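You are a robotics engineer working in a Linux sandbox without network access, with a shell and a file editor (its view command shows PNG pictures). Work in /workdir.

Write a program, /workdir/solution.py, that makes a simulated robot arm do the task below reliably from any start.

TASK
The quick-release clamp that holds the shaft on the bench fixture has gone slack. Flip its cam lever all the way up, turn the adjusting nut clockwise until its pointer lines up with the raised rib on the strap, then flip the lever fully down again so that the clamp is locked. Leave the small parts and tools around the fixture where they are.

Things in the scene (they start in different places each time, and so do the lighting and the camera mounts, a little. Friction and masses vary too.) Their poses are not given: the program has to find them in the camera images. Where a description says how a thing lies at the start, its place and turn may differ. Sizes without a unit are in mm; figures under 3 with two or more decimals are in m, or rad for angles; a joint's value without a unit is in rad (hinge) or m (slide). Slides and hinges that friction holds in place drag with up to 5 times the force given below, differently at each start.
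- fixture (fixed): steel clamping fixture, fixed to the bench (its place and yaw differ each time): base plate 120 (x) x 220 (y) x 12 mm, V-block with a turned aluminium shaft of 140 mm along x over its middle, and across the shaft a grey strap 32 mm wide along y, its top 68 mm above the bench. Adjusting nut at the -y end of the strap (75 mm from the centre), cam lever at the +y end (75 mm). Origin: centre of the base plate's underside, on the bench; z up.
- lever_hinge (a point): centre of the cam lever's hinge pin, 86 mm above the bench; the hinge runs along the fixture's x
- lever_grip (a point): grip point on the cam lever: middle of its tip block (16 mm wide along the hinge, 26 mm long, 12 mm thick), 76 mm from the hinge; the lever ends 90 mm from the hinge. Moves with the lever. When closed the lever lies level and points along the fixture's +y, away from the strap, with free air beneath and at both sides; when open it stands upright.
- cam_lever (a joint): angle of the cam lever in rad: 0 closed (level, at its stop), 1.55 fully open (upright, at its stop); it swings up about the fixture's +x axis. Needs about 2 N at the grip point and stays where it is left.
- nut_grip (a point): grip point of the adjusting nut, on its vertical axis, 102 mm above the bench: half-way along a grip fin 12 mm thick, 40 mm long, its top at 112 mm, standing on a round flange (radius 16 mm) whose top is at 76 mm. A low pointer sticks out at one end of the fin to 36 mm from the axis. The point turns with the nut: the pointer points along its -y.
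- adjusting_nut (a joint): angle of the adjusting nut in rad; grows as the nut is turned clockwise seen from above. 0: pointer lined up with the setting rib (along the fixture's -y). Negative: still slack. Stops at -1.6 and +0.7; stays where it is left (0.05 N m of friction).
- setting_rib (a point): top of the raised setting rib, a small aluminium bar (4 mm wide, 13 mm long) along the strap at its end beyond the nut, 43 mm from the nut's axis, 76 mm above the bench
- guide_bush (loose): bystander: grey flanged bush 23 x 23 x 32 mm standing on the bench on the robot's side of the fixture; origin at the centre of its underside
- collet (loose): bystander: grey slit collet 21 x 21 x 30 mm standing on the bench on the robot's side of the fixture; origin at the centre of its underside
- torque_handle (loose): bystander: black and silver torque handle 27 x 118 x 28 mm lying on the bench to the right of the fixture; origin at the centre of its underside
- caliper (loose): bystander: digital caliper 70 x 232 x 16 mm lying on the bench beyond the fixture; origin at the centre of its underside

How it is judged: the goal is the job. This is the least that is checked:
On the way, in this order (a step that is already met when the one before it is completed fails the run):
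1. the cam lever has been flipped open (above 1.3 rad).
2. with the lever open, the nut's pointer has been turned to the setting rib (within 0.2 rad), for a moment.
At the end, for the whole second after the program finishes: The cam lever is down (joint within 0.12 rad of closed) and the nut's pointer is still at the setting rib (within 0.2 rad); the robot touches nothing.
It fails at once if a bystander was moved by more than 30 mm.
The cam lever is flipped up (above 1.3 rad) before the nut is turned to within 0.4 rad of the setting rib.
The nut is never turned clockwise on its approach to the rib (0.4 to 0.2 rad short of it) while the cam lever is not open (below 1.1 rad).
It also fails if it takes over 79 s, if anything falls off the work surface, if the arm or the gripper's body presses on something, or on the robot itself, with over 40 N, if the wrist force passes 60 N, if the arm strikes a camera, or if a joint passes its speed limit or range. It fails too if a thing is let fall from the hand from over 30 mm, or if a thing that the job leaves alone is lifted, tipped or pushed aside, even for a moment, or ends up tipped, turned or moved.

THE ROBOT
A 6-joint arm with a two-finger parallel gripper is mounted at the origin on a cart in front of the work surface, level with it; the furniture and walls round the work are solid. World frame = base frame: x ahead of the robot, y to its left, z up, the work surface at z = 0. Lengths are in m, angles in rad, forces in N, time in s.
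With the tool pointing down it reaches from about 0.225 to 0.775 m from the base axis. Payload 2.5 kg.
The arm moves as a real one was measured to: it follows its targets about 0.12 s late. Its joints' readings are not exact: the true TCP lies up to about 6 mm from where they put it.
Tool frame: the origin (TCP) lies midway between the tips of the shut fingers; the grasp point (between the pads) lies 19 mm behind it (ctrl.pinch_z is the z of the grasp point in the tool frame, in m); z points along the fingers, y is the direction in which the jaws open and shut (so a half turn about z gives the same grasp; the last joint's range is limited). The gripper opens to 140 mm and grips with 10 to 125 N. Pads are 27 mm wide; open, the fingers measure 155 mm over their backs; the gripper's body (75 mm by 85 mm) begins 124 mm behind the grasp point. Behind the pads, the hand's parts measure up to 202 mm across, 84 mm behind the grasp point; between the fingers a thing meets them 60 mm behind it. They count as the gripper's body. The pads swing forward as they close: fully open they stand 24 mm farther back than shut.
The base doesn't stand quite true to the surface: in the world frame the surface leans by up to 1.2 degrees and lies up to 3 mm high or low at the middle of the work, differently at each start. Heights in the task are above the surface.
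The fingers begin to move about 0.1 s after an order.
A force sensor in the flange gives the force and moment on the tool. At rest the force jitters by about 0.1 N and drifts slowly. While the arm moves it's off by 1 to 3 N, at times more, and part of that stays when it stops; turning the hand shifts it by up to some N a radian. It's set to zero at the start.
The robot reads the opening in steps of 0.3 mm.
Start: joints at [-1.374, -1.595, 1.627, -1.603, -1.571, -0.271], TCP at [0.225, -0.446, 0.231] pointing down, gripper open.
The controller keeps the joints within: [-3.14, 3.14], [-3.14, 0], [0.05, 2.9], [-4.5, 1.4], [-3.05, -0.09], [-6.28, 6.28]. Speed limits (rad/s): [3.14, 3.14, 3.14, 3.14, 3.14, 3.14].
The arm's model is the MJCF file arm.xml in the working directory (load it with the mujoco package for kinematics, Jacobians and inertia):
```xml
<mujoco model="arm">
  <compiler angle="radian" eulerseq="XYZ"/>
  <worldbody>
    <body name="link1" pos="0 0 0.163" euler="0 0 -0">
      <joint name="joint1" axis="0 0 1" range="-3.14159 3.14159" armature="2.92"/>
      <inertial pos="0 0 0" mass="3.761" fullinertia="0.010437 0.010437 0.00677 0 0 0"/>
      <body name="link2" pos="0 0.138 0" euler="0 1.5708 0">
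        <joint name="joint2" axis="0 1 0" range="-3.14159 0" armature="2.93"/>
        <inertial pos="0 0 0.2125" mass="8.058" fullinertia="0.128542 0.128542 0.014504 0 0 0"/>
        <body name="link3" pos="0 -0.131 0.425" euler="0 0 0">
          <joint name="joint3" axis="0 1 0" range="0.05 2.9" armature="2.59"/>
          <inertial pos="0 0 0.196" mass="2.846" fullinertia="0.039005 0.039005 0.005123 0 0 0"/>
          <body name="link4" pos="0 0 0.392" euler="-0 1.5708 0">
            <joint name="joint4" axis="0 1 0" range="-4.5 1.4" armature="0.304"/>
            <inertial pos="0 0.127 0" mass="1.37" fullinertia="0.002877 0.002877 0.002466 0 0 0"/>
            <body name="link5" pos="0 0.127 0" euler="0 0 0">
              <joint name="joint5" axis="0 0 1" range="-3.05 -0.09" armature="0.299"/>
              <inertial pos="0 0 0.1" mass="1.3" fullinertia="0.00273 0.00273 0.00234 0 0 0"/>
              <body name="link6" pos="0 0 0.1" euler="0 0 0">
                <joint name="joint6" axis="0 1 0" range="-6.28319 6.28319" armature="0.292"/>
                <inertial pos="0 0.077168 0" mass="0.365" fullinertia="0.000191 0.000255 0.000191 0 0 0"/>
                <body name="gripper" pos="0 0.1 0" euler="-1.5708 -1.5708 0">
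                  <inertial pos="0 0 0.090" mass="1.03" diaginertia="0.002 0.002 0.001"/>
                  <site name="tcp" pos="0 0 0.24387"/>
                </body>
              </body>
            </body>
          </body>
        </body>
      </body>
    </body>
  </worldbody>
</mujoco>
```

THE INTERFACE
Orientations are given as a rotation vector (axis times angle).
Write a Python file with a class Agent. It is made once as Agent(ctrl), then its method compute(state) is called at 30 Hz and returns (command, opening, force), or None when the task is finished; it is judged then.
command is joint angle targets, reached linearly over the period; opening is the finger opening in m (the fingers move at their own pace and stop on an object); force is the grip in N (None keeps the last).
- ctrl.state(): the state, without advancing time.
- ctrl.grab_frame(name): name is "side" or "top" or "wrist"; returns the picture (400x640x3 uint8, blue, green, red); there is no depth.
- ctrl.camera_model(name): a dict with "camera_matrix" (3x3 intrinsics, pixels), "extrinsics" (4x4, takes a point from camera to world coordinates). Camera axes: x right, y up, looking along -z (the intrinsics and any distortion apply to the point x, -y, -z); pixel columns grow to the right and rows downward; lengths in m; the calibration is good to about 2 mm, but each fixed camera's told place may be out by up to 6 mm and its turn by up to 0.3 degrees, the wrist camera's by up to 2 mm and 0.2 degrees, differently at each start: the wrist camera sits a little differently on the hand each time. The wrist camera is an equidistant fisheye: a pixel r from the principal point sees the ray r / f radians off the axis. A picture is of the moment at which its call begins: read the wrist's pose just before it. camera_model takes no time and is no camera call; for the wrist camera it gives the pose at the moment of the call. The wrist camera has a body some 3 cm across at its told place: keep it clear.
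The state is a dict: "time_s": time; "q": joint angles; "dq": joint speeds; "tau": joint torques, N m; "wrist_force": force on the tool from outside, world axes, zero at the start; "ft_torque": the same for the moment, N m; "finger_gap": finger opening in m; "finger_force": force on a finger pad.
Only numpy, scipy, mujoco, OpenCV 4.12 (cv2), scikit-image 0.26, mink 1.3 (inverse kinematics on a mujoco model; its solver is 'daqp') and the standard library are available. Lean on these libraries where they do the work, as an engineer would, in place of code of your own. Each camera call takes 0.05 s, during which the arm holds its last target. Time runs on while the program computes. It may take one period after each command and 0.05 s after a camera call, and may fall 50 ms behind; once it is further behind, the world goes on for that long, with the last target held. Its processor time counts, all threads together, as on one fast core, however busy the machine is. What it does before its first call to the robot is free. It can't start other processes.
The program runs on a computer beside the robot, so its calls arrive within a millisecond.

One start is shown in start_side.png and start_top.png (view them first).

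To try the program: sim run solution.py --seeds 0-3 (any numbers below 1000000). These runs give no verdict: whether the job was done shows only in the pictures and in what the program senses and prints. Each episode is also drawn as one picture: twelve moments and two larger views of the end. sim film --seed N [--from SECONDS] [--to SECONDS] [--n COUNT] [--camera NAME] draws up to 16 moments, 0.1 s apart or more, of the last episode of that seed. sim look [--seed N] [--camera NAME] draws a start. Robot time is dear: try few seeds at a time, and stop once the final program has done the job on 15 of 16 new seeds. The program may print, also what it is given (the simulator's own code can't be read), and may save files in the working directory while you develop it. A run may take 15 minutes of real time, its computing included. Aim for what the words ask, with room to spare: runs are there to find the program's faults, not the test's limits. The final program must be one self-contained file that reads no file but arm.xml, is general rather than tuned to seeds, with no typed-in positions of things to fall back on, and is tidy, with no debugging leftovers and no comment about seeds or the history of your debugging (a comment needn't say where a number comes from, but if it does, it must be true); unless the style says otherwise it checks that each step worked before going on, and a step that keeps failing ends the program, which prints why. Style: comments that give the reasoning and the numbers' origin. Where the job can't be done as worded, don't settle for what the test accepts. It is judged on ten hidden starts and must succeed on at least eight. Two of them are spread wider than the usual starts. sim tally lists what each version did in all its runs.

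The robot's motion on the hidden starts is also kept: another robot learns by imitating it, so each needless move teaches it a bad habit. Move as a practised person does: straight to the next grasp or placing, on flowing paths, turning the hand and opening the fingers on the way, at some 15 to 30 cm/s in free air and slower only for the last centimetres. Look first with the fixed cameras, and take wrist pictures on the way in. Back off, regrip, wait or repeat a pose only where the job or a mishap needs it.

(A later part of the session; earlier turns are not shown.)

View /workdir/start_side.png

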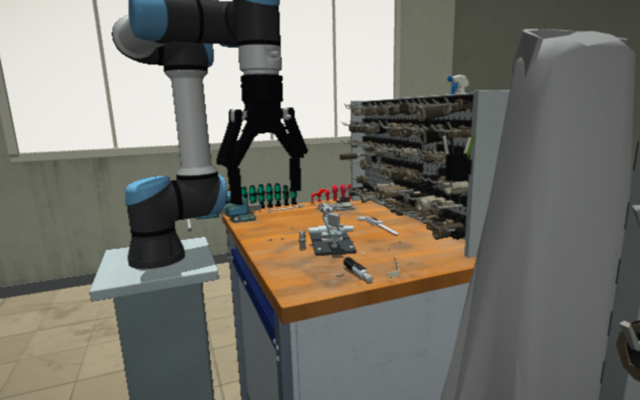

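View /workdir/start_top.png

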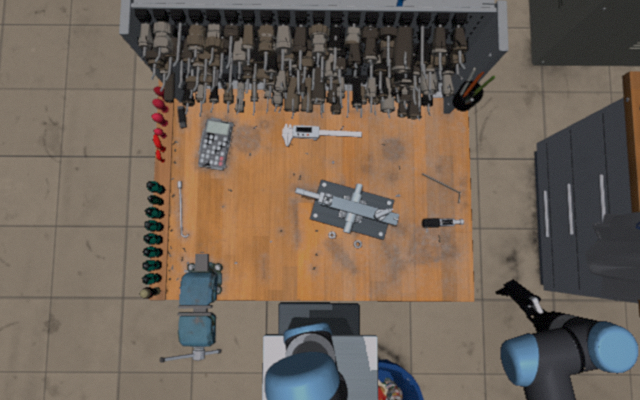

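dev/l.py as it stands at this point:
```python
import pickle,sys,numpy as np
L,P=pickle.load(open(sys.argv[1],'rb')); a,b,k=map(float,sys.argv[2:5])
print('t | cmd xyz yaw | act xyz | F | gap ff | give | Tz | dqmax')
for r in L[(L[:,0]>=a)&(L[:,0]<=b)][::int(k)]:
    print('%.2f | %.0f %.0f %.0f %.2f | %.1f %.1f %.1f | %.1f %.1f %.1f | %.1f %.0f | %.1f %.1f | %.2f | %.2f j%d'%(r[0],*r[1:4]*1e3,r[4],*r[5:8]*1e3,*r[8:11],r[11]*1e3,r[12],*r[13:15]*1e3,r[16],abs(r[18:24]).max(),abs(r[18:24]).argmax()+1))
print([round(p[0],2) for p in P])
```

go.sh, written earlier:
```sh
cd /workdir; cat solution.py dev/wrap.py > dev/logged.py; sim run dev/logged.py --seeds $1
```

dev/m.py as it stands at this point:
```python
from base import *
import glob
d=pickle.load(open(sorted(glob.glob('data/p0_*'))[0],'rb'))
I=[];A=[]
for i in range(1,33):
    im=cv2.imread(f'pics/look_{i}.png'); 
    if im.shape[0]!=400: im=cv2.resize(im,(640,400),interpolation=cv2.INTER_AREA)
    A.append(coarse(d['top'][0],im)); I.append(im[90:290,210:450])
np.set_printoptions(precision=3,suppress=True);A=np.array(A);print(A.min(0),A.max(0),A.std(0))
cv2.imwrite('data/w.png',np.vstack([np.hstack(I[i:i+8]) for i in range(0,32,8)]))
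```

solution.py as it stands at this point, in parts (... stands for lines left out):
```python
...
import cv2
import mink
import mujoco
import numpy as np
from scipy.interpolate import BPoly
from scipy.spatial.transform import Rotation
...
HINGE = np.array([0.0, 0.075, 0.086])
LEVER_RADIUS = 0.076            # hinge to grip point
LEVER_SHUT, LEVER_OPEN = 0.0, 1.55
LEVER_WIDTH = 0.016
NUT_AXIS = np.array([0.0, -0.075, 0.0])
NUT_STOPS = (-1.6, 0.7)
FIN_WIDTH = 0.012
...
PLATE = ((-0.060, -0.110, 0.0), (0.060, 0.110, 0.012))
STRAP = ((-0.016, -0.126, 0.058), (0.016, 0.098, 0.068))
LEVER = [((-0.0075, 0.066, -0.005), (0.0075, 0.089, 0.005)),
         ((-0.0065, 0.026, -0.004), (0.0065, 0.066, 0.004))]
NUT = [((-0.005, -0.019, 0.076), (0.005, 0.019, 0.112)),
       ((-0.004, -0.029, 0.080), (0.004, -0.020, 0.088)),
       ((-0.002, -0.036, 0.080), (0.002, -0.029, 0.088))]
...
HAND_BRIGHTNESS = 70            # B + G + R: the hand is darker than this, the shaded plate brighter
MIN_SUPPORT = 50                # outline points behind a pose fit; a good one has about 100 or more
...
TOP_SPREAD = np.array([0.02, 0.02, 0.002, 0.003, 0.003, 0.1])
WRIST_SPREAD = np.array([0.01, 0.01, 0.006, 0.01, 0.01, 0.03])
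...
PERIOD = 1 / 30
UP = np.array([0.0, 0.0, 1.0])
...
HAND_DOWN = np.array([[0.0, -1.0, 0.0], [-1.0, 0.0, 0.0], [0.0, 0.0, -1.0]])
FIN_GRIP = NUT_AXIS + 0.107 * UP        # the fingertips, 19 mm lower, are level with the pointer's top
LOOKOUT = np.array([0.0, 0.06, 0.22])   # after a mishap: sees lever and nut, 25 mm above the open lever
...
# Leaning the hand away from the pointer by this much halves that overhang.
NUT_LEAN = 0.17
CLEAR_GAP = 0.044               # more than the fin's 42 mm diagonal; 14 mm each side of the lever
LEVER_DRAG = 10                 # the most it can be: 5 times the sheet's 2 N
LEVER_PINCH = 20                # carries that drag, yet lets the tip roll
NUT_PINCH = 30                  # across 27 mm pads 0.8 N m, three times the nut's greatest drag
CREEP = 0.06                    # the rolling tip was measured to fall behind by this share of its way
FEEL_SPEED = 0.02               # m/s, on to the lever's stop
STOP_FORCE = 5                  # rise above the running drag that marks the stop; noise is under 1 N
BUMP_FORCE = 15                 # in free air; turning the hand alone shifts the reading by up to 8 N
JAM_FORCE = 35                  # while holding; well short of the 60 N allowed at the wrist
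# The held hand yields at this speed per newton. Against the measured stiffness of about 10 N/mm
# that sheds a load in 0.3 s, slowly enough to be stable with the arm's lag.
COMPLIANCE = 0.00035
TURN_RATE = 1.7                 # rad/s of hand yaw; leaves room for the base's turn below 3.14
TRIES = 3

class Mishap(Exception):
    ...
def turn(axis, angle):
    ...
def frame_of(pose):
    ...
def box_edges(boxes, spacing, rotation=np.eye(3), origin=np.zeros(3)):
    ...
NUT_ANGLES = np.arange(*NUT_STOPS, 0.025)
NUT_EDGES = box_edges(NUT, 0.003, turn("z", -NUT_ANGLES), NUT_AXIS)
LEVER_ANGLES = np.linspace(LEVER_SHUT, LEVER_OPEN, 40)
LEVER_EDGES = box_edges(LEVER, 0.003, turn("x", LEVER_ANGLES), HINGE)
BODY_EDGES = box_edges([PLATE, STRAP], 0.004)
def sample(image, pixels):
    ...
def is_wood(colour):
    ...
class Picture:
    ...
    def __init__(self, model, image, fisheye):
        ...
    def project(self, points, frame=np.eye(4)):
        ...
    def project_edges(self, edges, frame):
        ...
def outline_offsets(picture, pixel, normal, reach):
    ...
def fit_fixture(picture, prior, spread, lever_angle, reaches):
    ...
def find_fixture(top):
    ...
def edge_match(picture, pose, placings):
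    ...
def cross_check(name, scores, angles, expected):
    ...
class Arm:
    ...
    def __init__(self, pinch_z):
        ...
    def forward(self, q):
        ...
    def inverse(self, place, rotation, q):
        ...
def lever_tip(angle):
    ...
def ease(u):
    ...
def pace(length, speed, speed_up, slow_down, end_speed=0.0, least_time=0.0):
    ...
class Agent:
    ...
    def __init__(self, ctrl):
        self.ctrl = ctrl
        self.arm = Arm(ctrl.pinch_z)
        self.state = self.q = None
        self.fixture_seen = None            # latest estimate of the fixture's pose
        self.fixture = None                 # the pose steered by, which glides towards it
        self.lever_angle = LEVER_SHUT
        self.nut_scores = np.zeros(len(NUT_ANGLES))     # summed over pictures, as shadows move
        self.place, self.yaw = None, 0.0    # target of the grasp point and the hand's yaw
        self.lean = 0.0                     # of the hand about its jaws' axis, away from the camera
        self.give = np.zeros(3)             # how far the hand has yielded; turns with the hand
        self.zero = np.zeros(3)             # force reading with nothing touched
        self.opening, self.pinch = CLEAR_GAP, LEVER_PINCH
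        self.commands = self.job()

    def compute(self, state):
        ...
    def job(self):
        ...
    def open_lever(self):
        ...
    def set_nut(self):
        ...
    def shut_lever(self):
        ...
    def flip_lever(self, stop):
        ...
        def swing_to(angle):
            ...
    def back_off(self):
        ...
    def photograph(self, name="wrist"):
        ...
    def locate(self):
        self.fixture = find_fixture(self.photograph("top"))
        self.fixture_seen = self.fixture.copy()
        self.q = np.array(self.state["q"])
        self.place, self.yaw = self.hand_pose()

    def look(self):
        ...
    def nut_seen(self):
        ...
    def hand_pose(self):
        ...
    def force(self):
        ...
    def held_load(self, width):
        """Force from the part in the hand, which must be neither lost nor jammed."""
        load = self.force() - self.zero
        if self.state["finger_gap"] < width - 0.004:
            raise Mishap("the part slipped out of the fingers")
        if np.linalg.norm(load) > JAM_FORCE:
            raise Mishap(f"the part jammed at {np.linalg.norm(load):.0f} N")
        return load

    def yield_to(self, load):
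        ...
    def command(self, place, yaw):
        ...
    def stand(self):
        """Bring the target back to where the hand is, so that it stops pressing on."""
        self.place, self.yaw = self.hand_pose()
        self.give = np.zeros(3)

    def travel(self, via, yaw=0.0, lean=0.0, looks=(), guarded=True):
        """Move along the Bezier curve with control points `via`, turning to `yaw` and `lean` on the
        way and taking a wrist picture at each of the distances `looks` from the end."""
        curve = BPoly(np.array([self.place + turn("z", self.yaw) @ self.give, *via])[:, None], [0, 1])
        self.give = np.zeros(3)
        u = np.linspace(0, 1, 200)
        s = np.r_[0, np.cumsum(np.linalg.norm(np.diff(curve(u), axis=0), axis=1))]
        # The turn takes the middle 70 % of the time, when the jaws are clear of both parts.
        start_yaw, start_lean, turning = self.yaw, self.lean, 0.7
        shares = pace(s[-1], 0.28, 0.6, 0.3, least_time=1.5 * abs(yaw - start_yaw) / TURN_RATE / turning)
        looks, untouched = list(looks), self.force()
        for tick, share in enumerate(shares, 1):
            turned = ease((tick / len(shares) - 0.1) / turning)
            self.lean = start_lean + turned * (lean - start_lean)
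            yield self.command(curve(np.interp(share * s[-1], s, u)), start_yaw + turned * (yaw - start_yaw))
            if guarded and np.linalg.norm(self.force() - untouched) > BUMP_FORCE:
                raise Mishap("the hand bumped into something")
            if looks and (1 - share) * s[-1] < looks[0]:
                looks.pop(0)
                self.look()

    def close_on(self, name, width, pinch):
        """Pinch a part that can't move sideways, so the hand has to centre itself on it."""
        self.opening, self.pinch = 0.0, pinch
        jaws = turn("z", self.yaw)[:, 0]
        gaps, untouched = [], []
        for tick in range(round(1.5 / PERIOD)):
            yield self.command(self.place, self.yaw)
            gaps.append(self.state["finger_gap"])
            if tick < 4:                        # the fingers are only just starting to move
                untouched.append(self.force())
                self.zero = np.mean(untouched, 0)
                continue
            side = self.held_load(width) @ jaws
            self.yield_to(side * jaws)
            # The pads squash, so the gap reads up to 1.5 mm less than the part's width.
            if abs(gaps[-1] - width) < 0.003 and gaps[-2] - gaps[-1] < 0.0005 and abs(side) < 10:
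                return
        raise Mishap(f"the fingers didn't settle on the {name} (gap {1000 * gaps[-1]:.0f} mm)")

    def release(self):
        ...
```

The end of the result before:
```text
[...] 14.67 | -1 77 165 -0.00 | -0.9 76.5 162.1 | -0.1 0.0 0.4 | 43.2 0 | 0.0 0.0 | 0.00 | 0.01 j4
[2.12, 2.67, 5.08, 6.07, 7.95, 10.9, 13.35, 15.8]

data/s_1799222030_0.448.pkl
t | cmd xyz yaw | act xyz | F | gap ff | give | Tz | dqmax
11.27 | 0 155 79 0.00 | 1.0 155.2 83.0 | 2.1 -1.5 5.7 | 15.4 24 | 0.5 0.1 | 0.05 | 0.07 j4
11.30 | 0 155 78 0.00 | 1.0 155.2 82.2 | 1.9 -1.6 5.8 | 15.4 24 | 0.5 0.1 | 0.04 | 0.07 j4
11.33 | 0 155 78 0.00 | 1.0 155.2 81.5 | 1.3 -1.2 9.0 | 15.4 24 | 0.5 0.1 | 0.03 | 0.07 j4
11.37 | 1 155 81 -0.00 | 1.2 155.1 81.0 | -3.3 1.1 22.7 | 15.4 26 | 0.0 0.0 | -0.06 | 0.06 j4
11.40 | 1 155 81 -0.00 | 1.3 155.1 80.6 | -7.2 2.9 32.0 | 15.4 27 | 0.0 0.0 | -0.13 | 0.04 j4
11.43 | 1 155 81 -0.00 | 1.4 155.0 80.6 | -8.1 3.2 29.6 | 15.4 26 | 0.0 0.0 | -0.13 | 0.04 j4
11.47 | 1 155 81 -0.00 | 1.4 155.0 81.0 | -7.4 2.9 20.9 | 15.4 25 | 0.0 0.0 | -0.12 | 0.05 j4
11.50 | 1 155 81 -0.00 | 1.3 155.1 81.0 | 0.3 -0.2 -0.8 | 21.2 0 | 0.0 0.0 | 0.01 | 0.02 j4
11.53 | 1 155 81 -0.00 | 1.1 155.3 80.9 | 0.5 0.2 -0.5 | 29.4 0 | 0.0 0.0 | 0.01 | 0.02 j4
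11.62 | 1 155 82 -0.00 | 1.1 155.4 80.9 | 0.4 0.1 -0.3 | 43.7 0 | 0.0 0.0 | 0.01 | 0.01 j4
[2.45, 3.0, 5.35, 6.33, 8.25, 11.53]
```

```bash
cd /workdir; python - <<'E'
s=open('solution.py').read()
def rep(a,b):
    global s
    assert s.count(a)==1,(a,s.count(a)); s=s.replace(a,b)
rep("FEEL_SPEED = 0.02               # m/s, on to the lever's stop\n","FEEL_SPEED = 0.015              # m/s, on to the lever's stop\nCLOSE_SPEED = 0.05              # m/s; at their own 0.25 m/s the pads knock a part that is off centre\n")
rep("JAM_FORCE = 35                  # while holding;","JAM_FORCE = 35                  # for 0.1 s while holding;")
rep("        self.opening, self.pinch = CLEAR_GAP, LEVER_PINCH\n","        self.overloads = 0                  # periods in a row above JAM_FORCE\n        self.opening, self.pinch = CLEAR_GAP, LEVER_PINCH\n")
rep("        if np.linalg.norm(load) > JAM_FORCE:\n","        self.overloads = self.overloads + 1 if np.linalg.norm(load) > JAM_FORCE else 0\n        if self.overloads >= 3:\n")
rep("""        self.place, self.yaw = self.hand_pose()
        self.give = np.zeros(3)
""","""        place, self.yaw = self.hand_pose()
        self.place = place - turn("z", self.yaw) @ self.give
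""")
rep("""        curve = BPoly(np.array([self.place + turn("z", self.yaw) @ self.give, *via])[:, None], [0, 1])
        self.give = np.zeros(3)
""","""        # What the hand yielded along its jaws is mostly the camera's mounting error, so that part
        # is kept for the next grasp. The rest fades out along the path.
        kept = self.give * (1, 0, 0)
        curve = BPoly(np.array([self.place + turn("z", self.yaw) @ (self.give - kept), *via])[:, None], [0, 1])
        self.give = kept
""")
rep("        self.opening, self.pinch = 0.0, pinch\n","        self.pinch = pinch\n")
rep("""        for tick in range(round(1.5 / PERIOD)):
""","""        for tick in range(round(1.5 / PERIOD)):
            # Quickly to 5 mm each side of the part, gently on to it, then the full grip.
            slack = 0.010 - CLOSE_SPEED * PERIOD * tick
            self.opening = width + slack if slack > -0.004 else 0.0
""")
rep("""            if abs(gaps[-1] - width) < 0.003 and gaps[-2] - gaps[-1] < 0.0005 and abs(side) < 10:
""","""            settled = abs(gaps[-1] - width) < 0.003 and gaps[-2] - gaps[-1] < 0.0005
            if settled and self.opening == 0 and abs(side) < 10:
""")
open('solution.py','w').write(s)
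E
bash dev/go.sh 5007,5005; f=$(ls -t data/s_*0.543.pkl | head -1); python dev/l.py $f 3.3 4.1 1;python dev/l.py $f 6.9 7.8 2; python dev/l.py $f 10 10.9 2
```

```text
seed 5007: ran (13.78 s)
  peaks (forces smoothed over 0.04 s; joint_speed as a share of its limit): {'wrist_N': 16.17, 'joint_speed': 0.42}
  printed:
      see lever 1.55 score 0.55 lead 0.00
      see nut -0.00 score 0.46 lead 0.00
      see lever 0.00 score 0.55 lead 0.00
    Done: the nut is at the rib and the lever is down.
    data/s_1799222069_0.544.pkl [ 0.544 -0.059 -0.    -0.01  -0.005  0.343] nut0 -0.55
seed 5005: ran (14.15 s)
  peaks (forces smoothed over 0.04 s; joint_speed as a share of its limit): {'wrist_N': 22.46, 'joint_speed': 0.46}
  printed:
      see lever 1.55 score 0.59 lead 0.00
      see nut 0.07 score 0.47 lead 0.00
      see lever 0.08 score 0.56 lead 0.00
    Done: the nut is at the rib and the lever is down.
    data/s_1799222069_0.448.pkl [ 0.448  0.111  0.    -0.003  0.005  0.644] nut0 -0.73
seed 5005 drawn, picture: /workdir/pics/film_32_5005.png
seed 5007 drawn, picture: /workdir/pics/film_32_5007.png
2 run
t | cmd xyz yaw | act xyz | F | gap ff | give | Tz | dqmax
3.32 | 0 151 86 0.00 | -0.1 151.0 87.5 | 0.0 -0.5 -0.3 | 44.0 0 | 0.0 0.0 | 0.00 | 0.07 j4
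3.35 | 0 151 86 0.00 | -0.1 151.0 86.9 | -0.0 -0.2 0.2 | 44.0 0 | 0.0 0.0 | -0.00 | 0.04 j4
3.38 | 0 151 86 0.00 | -0.1 151.0 86.5 | -0.2 -0.3 0.2 | 44.0 0 | 0.0 0.0 | -0.00 | 0.03 j4
3.42 | 0 151 86 0.00 | -0.1 151.0 86.2 | -0.1 -0.1 0.1 | 38.2 0 | 0.0 0.0 | 0.01 | 0.02 j4
3.45 | 0 151 86 0.00 | -0.0 151.0 86.1 | -0.2 -0.2 0.2 | 29.9 0 | 0.0 0.0 | 0.02 | 0.01 j3
3.48 | 0 151 86 0.00 | -0.0 151.0 86.1 | -0.3 -0.4 0.1 | 21.7 0 | 0.0 0.0 | 0.01 | 0.00 j4
3.52 | 0 151 86 0.00 | -0.7 151.1 85.8 | -17.4 1.3 1.3 | 15.4 25 | -0.2 0.0 | -0.09 | 0.05 j4
3.55 | 0 151 86 0.00 | -1.0 151.1 85.6 | -9.5 1.0 2.9 | 15.4 25 | -0.3 0.0 | -0.04 | 0.01 j4
3.58 | 0 151 87 0.00 | -1.0 151.1 85.6 | -9.4 1.2 2.6 | 15.4 25 | -0.4 0.0 | -0.01 | 0.00 j1
3.62 | 0 151 88 0.00 | -1.0 151.0 85.7 | -8.8 0.8 1.4 | 15.4 25 | -0.5 0.0 | 0.00 | 0.01 j2
3.65 | 0 151 90 0.00 | -1.1 151.0 85.8 | -7.8 -0.2 0.1 | 15.4 25 | -0.6 0.0 | 0.02 | 0.02 j4
3.68 | 0 151 92 0.00 | -1.2 151.0 86.2 | -6.2 -1.0 -2.6 | 15.4 24 | -0.6 0.0 | 0.05 | 0.04 j4
3.72 | 0 150 95 0.00 | -1.2 151.0 86.9 | -3.9 -2.9 -6.9 | 15.4 24 | -0.6 -0.0 | 0.07 | 0.08 j4
3.75 | 0 150 98 0.00 | -1.3 150.9 88.0 | -2.9 -3.3 -8.0 | 15.4 24 | -0.7 -0.1 | 0.07 | 0.12 j4
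3.78 | 0 149 102 0.00 | -1.4 150.8 89.7 | -1.9 -4.1 -8.5 | 15.4 24 | -0.7 -0.1 | 0.05 | 0.15 j4
3.82 | 0 148 107 0.00 | -1.4 150.6 91.8 | -1.8 -3.8 -8.2 | 15.4 24 | -0.7 -0.1 | 0.05 | 0.20 j4
3.85 | 0 147 111 0.00 | -1.4 150.2 94.4 | -1.9 -4.0 -8.0 | 15.4 24 | -0.7 -0.2 | 0.04 | 0.23 j4
3.88 | 0 145 116 0.00 | -1.4 149.7 97.5 | -2.0 -4.4 -8.7 | 15.4 24 | -0.7 -0.3 | 0.04 | 0.27 j4
3.92 | 0 143 120 0.00 | -1.4 148.9 101.1 | -1.3 -4.1 -9.1 | 15.4 24 | -0.7 -0.3 | 0.03 | 0.31 j4
3.95 | 0 141 124 0.00 | -1.4 147.9 105.1 | -1.0 -4.3 -9.3 | 15.4 23 | -0.7 -0.4 | 0.02 | 0.34 j4
3.98 | 0 139 129 0.00 | -1.3 146.5 109.3 | -2.1 -4.9 -9.6 | 15.4 23 | -0.7 -0.5 | 0.01 | 0.35 j4
4.02 | 0 136 133 0.00 | -1.3 144.9 113.6 | -1.8 -4.3 -9.6 | 15.4 23 | -0.7 -0.5 | -0.01 | 0.35 j4
4.05 | 0 133 137 0.00 | -1.3 143.0 117.9 | -2.2 -4.6 -9.4 | 15.4 23 | -0.7 -0.6 | -0.00 | 0.34 j4
4.08 | 0 130 140 0.00 | -1.3 140.8 122.1 | -0.8 -4.7 -10.5 | 15.4 23 | -0.7 -0.7 | -0.01 | 0.34 j4
[2.12, 2.67, 5.08, 6.07, 7.95, 10.9, 13.35, 15.8]
t | cmd xyz yaw | act xyz | F | gap ff | give | Tz | dqmax
6.92 | 0 -75 107 0.55 | -1.2 -75.7 107.2 | -12.5 1.0 9.3 | 10.9 33 | -0.5 0.0 | -0.57 | 0.01 j5
6.98 | 0 -75 107 0.55 | -1.2 -75.7 107.2 | -10.9 1.4 8.9 | 10.9 33 | -0.8 0.0 | -0.51 | 0.01 j5
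7.05 | 0 -75 107 0.53 | -1.3 -75.8 107.2 | -9.7 1.7 8.4 | 10.9 33 | -1.0 0.1 | -0.39 | 0.02 j6
7.12 | 0 -75 107 0.48 | -1.5 -75.7 107.2 | -7.8 1.1 5.8 | 10.9 33 | -1.1 0.2 | -0.29 | 0.20 j6
7.18 | 0 -75 107 0.42 | -1.6 -75.7 107.3 | -5.2 -0.2 3.0 | 10.9 32 | -1.2 0.3 | -0.18 | 0.49 j6
7.25 | 0 -75 107 0.34 | -1.8 -75.7 107.3 | -2.9 -1.3 0.6 | 10.9 32 | -1.3 0.3 | -0.10 | 0.81 j6
7.32 | 0 -75 107 0.25 | -1.9 -75.7 107.3 | -2.0 -2.7 -1.5 | 10.9 32 | -1.3 0.3 | -0.05 | 1.11 j6
7.38 | 0 -75 107 0.17 | -2.1 -75.7 107.3 | -1.5 -3.1 -1.1 | 10.9 32 | -1.3 0.2 | -0.05 | 1.27 j6
7.45 | 0 -75 107 0.10 | -2.1 -75.7 107.2 | -1.4 -4.2 -1.2 | 10.9 32 | -1.4 0.2 | -0.06 | 1.31 j6
7.52 | 0 -75 107 0.05 | -2.2 -75.7 107.2 | -2.7 -5.1 -1.5 | 10.9 32 | -1.4 0.1 | -0.07 | 1.19 j6
7.58 | 0 -75 107 0.02 | -2.2 -75.7 107.3 | -3.8 -5.1 -0.2 | 10.9 32 | -1.5 -0.0 | -0.11 | 0.96 j6
7.65 | 0 -75 107 0.00 | -2.2 -75.7 107.3 | -5.3 -5.0 0.6 | 10.9 32 | -1.5 -0.1 | -0.16 | 0.72 j6
7.72 | 0 -75 107 0.00 | -2.2 -75.7 107.3 | -5.3 -4.6 0.9 | 10.9 32 | -1.6 -0.2 | -0.18 | 0.45 j6
7.78 | 0 -75 107 0.00 | -2.2 -75.8 107.3 | -5.9 -3.8 1.2 | 10.9 32 | -1.7 -0.2 | -0.18 | 0.20 j6
[2.12, 2.67, 5.08, 6.07, 7.95, 10.9, 13.35, 15.8]
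t | cmd xyz yaw | act xyz | F | gap ff | give | Tz | dqmax
10.00 | -1 76 192 -0.00 | -1.1 76.6 173.6 | -0.3 -0.6 -0.4 | 44.0 0 | 0.0 0.0 | 0.01 | 0.29 j4
10.07 | -1 76 200 -0.00 | -1.0 76.5 181.9 | -0.4 0.1 -0.6 | 44.0 0 | 0.0 0.0 | 0.02 | 0.33 j4
10.13 | -1 76 207 -0.00 | -0.9 76.4 190.5 | -0.1 -0.3 0.3 | 44.0 0 | 0.0 0.0 | 0.00 | 0.32 j4
10.20 | -1 76 212 -0.00 | -0.8 76.4 198.4 | -0.4 -0.6 -0.0 | 44.0 0 | 0.0 0.0 | 0.01 | 0.28 j4
10.27 | -1 76 216 -0.00 | -0.8 76.4 205.2 | -0.4 -0.2 -0.2 | 44.0 0 | 0.0 0.0 | 0.01 | 0.24 j4
10.33 | -1 76 219 -0.00 | -0.8 76.4 210.6 | -1.0 0.2 0.1 | 44.0 0 | 0.0 0.0 | 0.02 | 0.18 j4
10.40 | -1 76 220 -0.00 | -0.8 76.4 214.8 | -0.4 -0.3 0.3 | 44.0 0 | 0.0 0.0 | 0.01 | 0.13 j4
10.47 | -1 76 220 -0.00 | -0.8 76.4 217.6 | -0.3 -0.1 0.2 | 44.0 0 | 0.0 0.0 | 0.00 | 0.08 j4
10.53 | -1 74 220 -0.00 | -0.9 76.3 219.2 | -0.0 0.0 -0.0 | 44.0 0 | 0.0 0.0 | 0.01 | 0.04 j4
10.60 | -1 69 220 -0.00 | -0.9 75.7 219.8 | 0.1 0.6 -0.2 | 44.0 0 | 0.0 0.0 | 0.00 | 0.03 j6
10.67 | -0 65 220 -0.00 | -0.7 73.5 220.0 | -0.2 1.0 0.0 | 44.0 0 | 0.0 0.0 | 0.00 | 0.08 j6
10.73 | -0 62 220 -0.00 | -0.5 69.8 220.0 | -0.0 0.1 0.0 | 44.0 0 | 0.0 0.0 | -0.01 | 0.09 j1
10.80 | -0 61 220 0.00 | -0.3 66.1 220.0 | -0.7 0.8 0.2 | 44.0 0 | 0.0 0.0 | 0.01 | 0.08 j1
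10.87 | 0 60 220 0.00 | -0.2 63.2 220.0 | -0.6 -0.0 -0.1 | 44.0 0 | 0.0 0.0 | 0.00 | 0.06 j1
[2.12, 2.67, 5.08, 6.07, 7.95, 10.9, 13.35, 15.8]
```

```bash
cd /workdir; f=data/s_1799222069_0.544.pkl; python dev/l.py $f 3.4 4.0 1;python dev/l.py $f 6.9 7.6 2; python dev/l.py $f 9.8 10.4 2
```

```text
t | cmd xyz yaw | act xyz | F | gap ff | give | Tz | dqmax
3.42 | 0 151 86 0.00 | -0.1 151.0 86.2 | -0.1 -0.1 0.1 | 38.2 0 | 0.0 0.0 | 0.01 | 0.02 j4
3.45 | 0 151 86 0.00 | -0.0 151.0 86.1 | -0.2 -0.2 0.2 | 29.9 0 | 0.0 0.0 | 0.02 | 0.01 j3
3.48 | 0 151 86 0.00 | -0.0 151.0 86.1 | -0.3 -0.4 0.1 | 23.6 0 | 0.0 0.0 | 0.01 | 0.00 j4
3.52 | 0 151 86 0.00 | -0.0 151.0 86.0 | -0.5 -0.1 -0.0 | 21.2 0 | 0.0 0.0 | 0.01 | 0.01 j4
3.55 | 0 151 86 0.00 | -0.0 151.0 86.0 | -0.4 -0.4 0.0 | 19.6 0 | 0.0 0.0 | 0.00 | 0.01 j4
3.58 | 0 151 86 0.00 | -0.2 151.0 85.9 | -5.3 0.1 1.6 | 18.0 2 | -0.0 0.0 | 0.00 | 0.02 j4
3.62 | 0 151 86 0.00 | -0.8 151.0 85.7 | -10.4 0.1 1.7 | 16.4 5 | -0.2 0.0 | -0.03 | 0.02 j4
3.65 | 0 151 86 0.00 | -1.0 151.1 85.6 | -9.9 0.2 2.9 | 15.4 20 | -0.3 0.0 | -0.03 | 0.00 j3
3.68 | 0 151 86 0.00 | -1.0 151.0 85.6 | -9.5 0.4 2.1 | 15.4 20 | -0.4 0.0 | -0.03 | 0.01 j4
3.72 | 0 151 87 0.00 | -1.1 151.0 85.6 | -8.8 0.2 1.6 | 15.4 20 | -0.4 0.0 | -0.03 | 0.01 j3
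3.75 | 0 151 88 0.00 | -1.1 151.0 85.6 | -7.7 -0.3 -0.2 | 15.4 20 | -0.5 0.0 | 0.01 | 0.01 j2
3.78 | 0 151 90 0.00 | -1.2 151.0 85.8 | -6.7 -1.1 -1.4 | 15.4 20 | -0.6 0.0 | 0.01 | 0.02 j4
3.82 | 0 151 93 0.00 | -1.2 151.0 86.2 | -5.3 -1.9 -3.8 | 15.4 19 | -0.6 -0.0 | 0.04 | 0.05 j4
3.85 | 0 150 95 0.00 | -1.3 151.0 86.9 | -3.7 -3.2 -6.4 | 15.4 19 | -0.7 -0.0 | 0.06 | 0.08 j4
3.88 | 0 150 99 0.00 | -1.3 150.9 88.1 | -3.1 -3.7 -6.9 | 15.4 19 | -0.7 -0.1 | 0.05 | 0.12 j4
3.92 | 0 149 103 0.00 | -1.4 150.8 89.8 | -2.2 -3.5 -7.2 | 15.4 19 | -0.7 -0.1 | 0.04 | 0.16 j4
3.95 | 0 148 107 0.00 | -1.4 150.5 92.0 | -1.5 -3.7 -7.5 | 15.4 19 | -0.7 -0.2 | 0.04 | 0.20 j4
3.98 | 0 147 112 0.00 | -1.4 150.2 94.7 | -2.2 -4.3 -7.8 | 15.4 19 | -0.7 -0.2 | 0.04 | 0.24 j4
[2.12, 2.67, 5.25, 6.23, 8.12, 11.63]
t | cmd xyz yaw | act xyz | F | gap ff | give | Tz | dqmax
6.92 | 0 -75 107 0.55 | -0.8 -75.5 107.1 | 0.7 1.1 0.4 | 29.9 0 | -0.9 0.0 | -0.02 | 0.01 j3
6.98 | 0 -75 107 0.55 | -0.8 -75.5 107.0 | 0.7 1.1 0.7 | 17.5 0 | -0.9 0.0 | -0.03 | 0.00 j2
7.05 | 0 -75 107 0.55 | -1.0 -75.6 107.0 | -4.0 0.1 3.0 | 14.0 2 | -1.0 0.0 | -0.22 | 0.02 j5
7.12 | 0 -75 107 0.55 | -1.5 -76.0 107.1 | -8.1 0.6 6.2 | 11.1 22 | -1.1 0.0 | -0.32 | 0.00 j2
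7.18 | 0 -75 107 0.54 | -1.6 -76.0 107.1 | -7.4 0.6 5.9 | 10.9 31 | -1.3 0.1 | -0.28 | 0.00 j5
7.25 | 0 -75 107 0.51 | -1.6 -76.0 107.1 | -6.4 0.3 5.0 | 10.9 30 | -1.4 0.1 | -0.23 | 0.10 j6
7.32 | 0 -75 107 0.45 | -1.8 -76.0 107.1 | -4.7 -0.0 2.4 | 10.9 30 | -1.5 0.2 | -0.14 | 0.34 j6
7.38 | 0 -75 107 0.38 | -1.9 -75.9 107.2 | -2.5 -0.8 1.0 | 10.9 30 | -1.6 0.2 | -0.07 | 0.65 j6
7.45 | 0 -75 107 0.30 | -2.1 -75.9 107.2 | -0.9 -1.9 0.3 | 10.9 30 | -1.6 0.2 | -0.03 | 0.98 j6
7.52 | 0 -75 107 0.21 | -2.2 -75.9 107.2 | -0.9 -3.4 -0.8 | 10.9 30 | -1.6 0.1 | -0.02 | 1.22 j6
7.58 | 0 -75 107 0.14 | -2.3 -75.9 107.2 | -1.0 -4.4 -0.8 | 10.9 30 | -1.6 0.1 | -0.01 | 1.31 j6
[2.12, 2.67, 5.25, 6.23, 8.12, 11.63]
t | cmd xyz yaw | act xyz | F | gap ff | give | Tz | dqmax
9.80 | 0 77 162 0.00 | -2.0 76.6 162.0 | -2.9 -0.4 1.8 | 16.2 1 | -2.0 0.0 | -0.01 | 0.01 j4
9.87 | 0 77 162 0.00 | -2.1 76.6 162.1 | -2.7 -0.0 2.6 | 15.4 19 | -2.0 0.0 | -0.00 | 0.00 j4
9.93 | 0 79 162 0.00 | -2.1 76.6 162.1 | -2.4 -0.8 2.4 | 15.4 19 | -2.0 0.0 | 0.00 | 0.00 j1
10.00 | 0 83 162 0.00 | -2.2 77.0 162.1 | -1.9 -3.6 1.3 | 15.4 19 | -2.1 0.0 | 0.03 | 0.04 j6
10.07 | 0 89 161 0.00 | -2.2 78.7 162.0 | -1.5 -5.6 0.5 | 15.4 19 | -2.1 0.0 | 0.08 | 0.08 j6
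10.13 | 0 98 159 0.00 | -2.2 82.5 161.7 | -2.0 -5.8 2.7 | 15.4 20 | -2.1 0.0 | 0.08 | 0.13 j6
10.20 | 0 107 155 0.00 | -2.1 88.3 160.8 | -3.2 -5.8 4.1 | 15.4 20 | -2.1 0.0 | 0.06 | 0.18 j1
10.27 | 0 116 151 0.00 | -2.1 96.0 159.0 | -4.1 -4.4 6.2 | 15.4 20 | -2.2 0.0 | 0.04 | 0.22 j6
10.33 | 0 124 146 0.00 | -2.1 104.6 156.1 | -4.9 -2.8 7.4 | 15.4 20 | -2.3 0.0 | 0.03 | 0.23 j1
10.40 | 0 131 139 0.00 | -2.1 113.3 151.9 | -3.6 -2.8 7.1 | 15.4 20 | -2.3 0.1 | 0.02 | 0.23 j1
[2.12, 2.67, 5.25, 6.23, 8.12, 11.63]
```

```bash
cd /workdir; sim run solution.py --seeds 6000-6015 | grep -v -e printed: -e drawn | sed 's/(forces.*limit)//'; sim tally; python - <<'E'
import cv2,glob,numpy as np
I=[]
for s in range(6000,6016):
    f=glob.glob(f'pics/film_*_{s}.png')
    if f: I.append(cv2.resize(cv2.imread(f[0])[680:925,255:395],None,fx=1.7,fy=1.7,interpolation=cv2.INTER_CUBIC))
print(len(I)); I+= [I[0]*0]*(16-len(I))
cv2.imwrite('data/w.png',np.vstack([np.hstack(I[:8]),np.hstack(I[8:])]))
E
```

View /workdir/data/w.png

```text
seed 6000: ran (14.35 s)
  peaks : {'wrist_N': 18.45, 'joint_speed': 0.47}
    Done: the nut is at the rib and the lever is down.
seed 6001: ran (13.92 s)
  peaks : {'wrist_N': 17.39, 'joint_speed': 0.43}
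    Done: the nut is at the rib and the lever is down.
seed 6002: stopped at 2.92 s: the arm or the gripper's body pressed on something with over 40 N (gripper body on collet_rack_row2_c0) (2.92 s)
  peaks : {'wrist_N': 45.71, 'joint_speed': 0.34}
seed 6003: ran (14.45 s)
  peaks : {'wrist_N': 20.54, 'joint_speed': 0.62}
    Done: the nut is at the rib and the lever is down.
seed 6004: ran (14.48 s)
  peaks : {'wrist_N': 13.56, 'joint_speed': 0.51}
    Done: the nut is at the rib and the lever is down.
seed 6005: ran (13.88 s)
  peaks : {'wrist_N': 15.46, 'joint_speed': 0.61}
    Done: the nut is at the rib and the lever is down.
seed 6006: ran (15.42 s)
  peaks : {'wrist_N': 15.48, 'joint_speed': 0.63}
    Done: the nut is at the rib and the lever is down.
seed 6007: ran (14.32 s)
  peaks : {'wrist_N': 13.88, 'joint_speed': 0.42}
    Done: the nut is at the rib and the lever is down.
seed 6008: ran (14.45 s)
  peaks : {'wrist_N': 15.76, 'joint_speed': 0.65}
    Done: the nut is at the rib and the lever is down.
seed 6009: ran (14.15 s)
  peaks : {'wrist_N': 14.35, 'joint_speed': 0.6}
    Done: the nut is at the rib and the lever is down.
seed 6010: ran (14.42 s)
  peaks : {'wrist_N': 15.99, 'joint_speed': 0.43}
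    Done: the nut is at the rib and the lever is down.
seed 6011: ran (14.68 s)
  peaks : {'wrist_N': 20.01, 'joint_speed': 0.65}
    Done: the nut is at the rib and the lever is down.
seed 6012: ran (14.12 s)
  peaks : {'wrist_N': 17.14, 'joint_speed': 0.48}
    Done: the nut is at the rib and the lever is down.
seed 6013: ran (13.98 s)
  peaks : {'wrist_N': 16.56, 'joint_speed': 0.41}
    Done: the nut is at the rib and the lever is down.
seed 6014: ran (14.58 s)
  peaks : {'wrist_N': 17.57, 'joint_speed': 0.48}
    Done: the nut is at the rib and the lever is down.
seed 6015: ran (15.32 s)
  peaks : {'wrist_N': 13.61, 'joint_speed': 0.6}
    Done: the nut is at the rib and the lever is down.
16 run
version 1, dev/probe0.py: 8 runs, on seeds 0-7; peak wrist force 0 N, highest fall 0 mm, largest shift of a thing to be left alone 0 mm
version 2, dev/probe1.py: 1 runs, on seeds 0; peak wrist force 3 N, highest fall 0 mm, largest shift of a thing to be left alone 0 mm
version 3, dev/logged.py: 2 runs, on seeds 0-1; peak wrist force 38 N, highest fall 0 mm, largest shift of a thing to be left alone 0 mm
version 4, dev/logged.py: 4 runs, on seeds 0,102,106,126; peak wrist force 26 N, highest fall 0 mm, largest shift of a thing to be left alone 0 mm
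version 5, dev/logged.py: 4 runs, on seeds 2-3,106,130; peak wrist force 22 N, highest fall 0 mm, largest shift of a thing to be left alone 0 mm
version 6, dev/fault.py: 1 runs, on seeds 316; peak wrist force 24 N, highest fall 0 mm, largest shift of a thing to be left alone 0 mm
version 7, solution.py: 8 runs, on seeds 5000-5007; peak wrist force 29 N, highest fall 0 mm, largest shift of a thing to be left alone 0 mm
version 8, dev/logged.py: 2 runs, on seeds 5005,5007; peak wrist force 29 N, highest fall 0 mm, largest shift of a thing to be left alone 0 mm
version 9, dev/logged.py: 2 runs, on seeds 5005,5007; peak wrist force 22 N, highest fall 0 mm, largest shift of a thing to be left alone 0 mm
version 10, solution.py as it stands: 16 runs, on seeds 6000-6015; peak wrist force 46 N, highest fall 0 mm, largest shift of a thing to be left alone 0 mm
16
```

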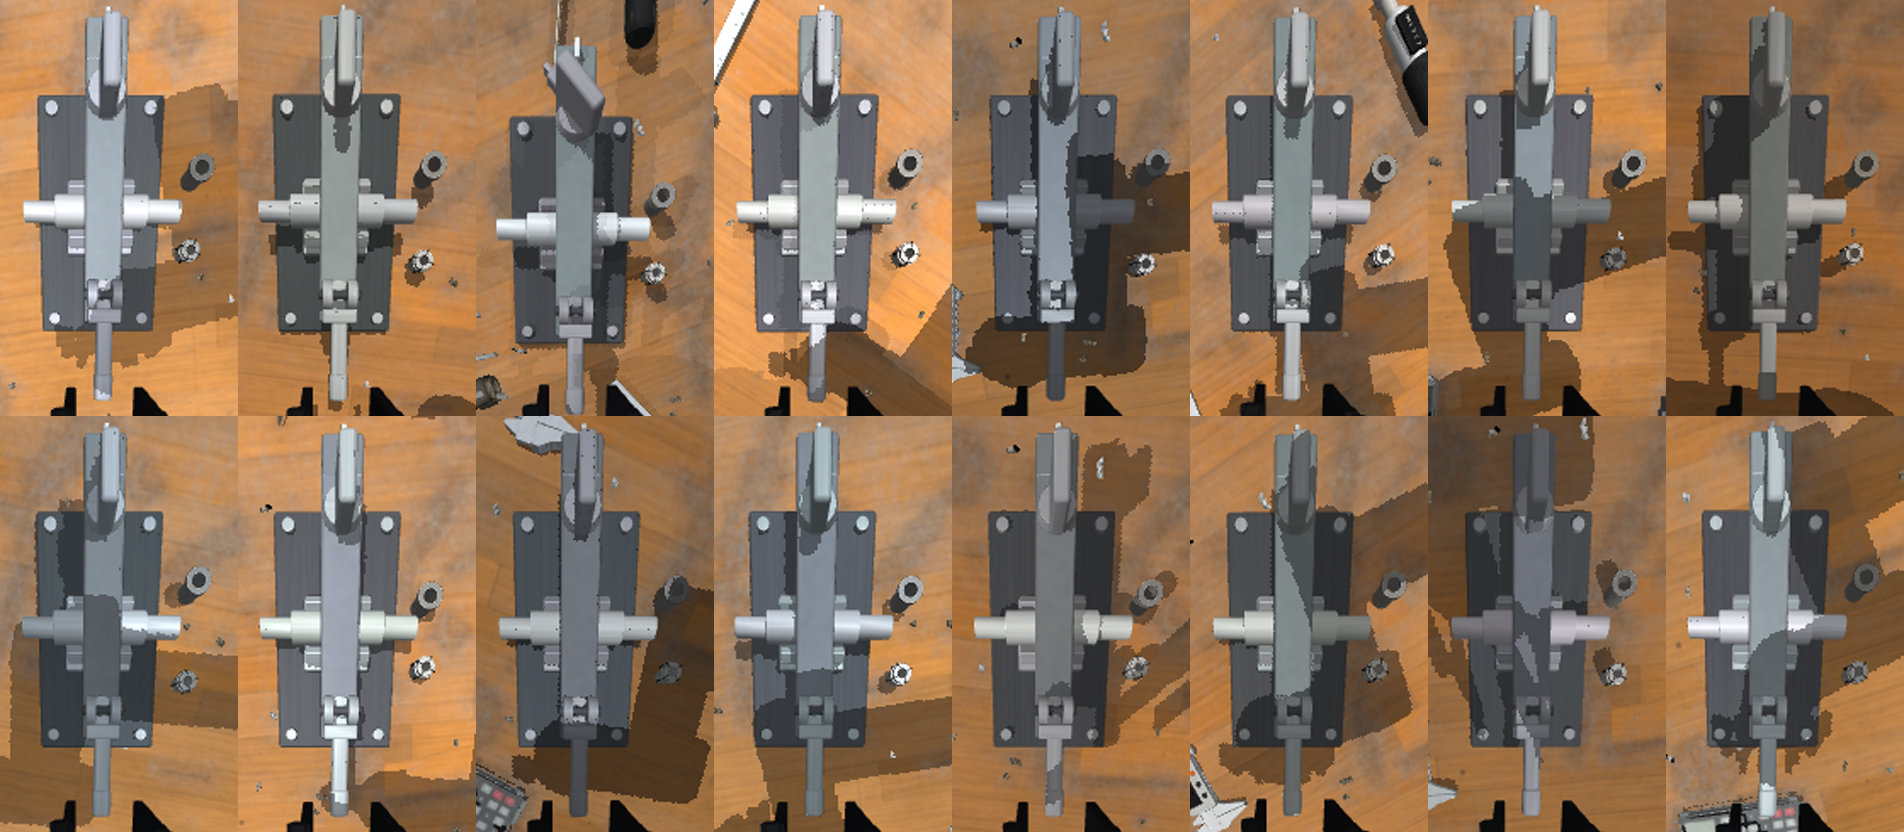

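```bash
cd /workdir; cp pics/film_*_6002.png data/w.png; sim look --seed 6002 --camera top; python - <<'E'
import cv2,glob,pickle,os
from solution import *
d=pickle.load(open(sorted(glob.glob('data/p0_*'))[0],'rb'))
f=max(glob.glob('pics/look_*'),key=os.path.getmtime); print(find_fixture(Picture(d['top'][0],cv2.imread(f),False)))
A=np.array([find_fixture(Picture(d['top'][0],cv2.imread(f),False)) for f in glob.glob('data/lt/*')])
print(np.sort(A[:,0]-.155*np.sin(A[:,5]))[-12:].round(3))
E
```

View /workdir/data/w.png

```text
picture: /workdir/pics/look_149.png
[ 0.62921078 -0.14316247  0.00096132  0.00088686  0.00208708 -0.39333408]
[0.641 0.645 0.646 0.647 0.648 0.652 0.655 0.656 0.659 0.662 0.665 0.67 ]
```

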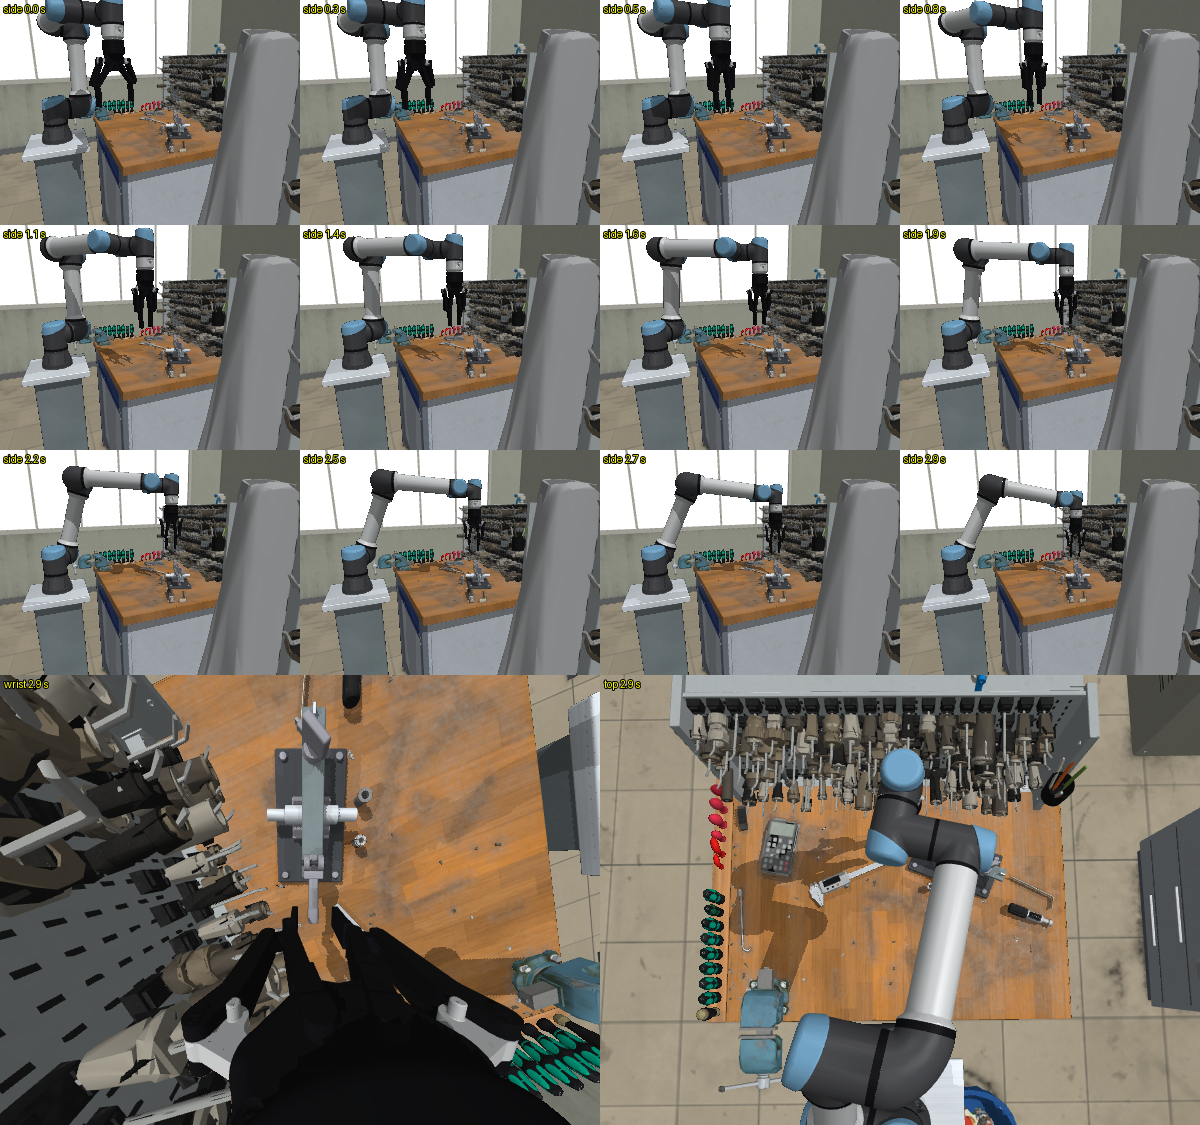

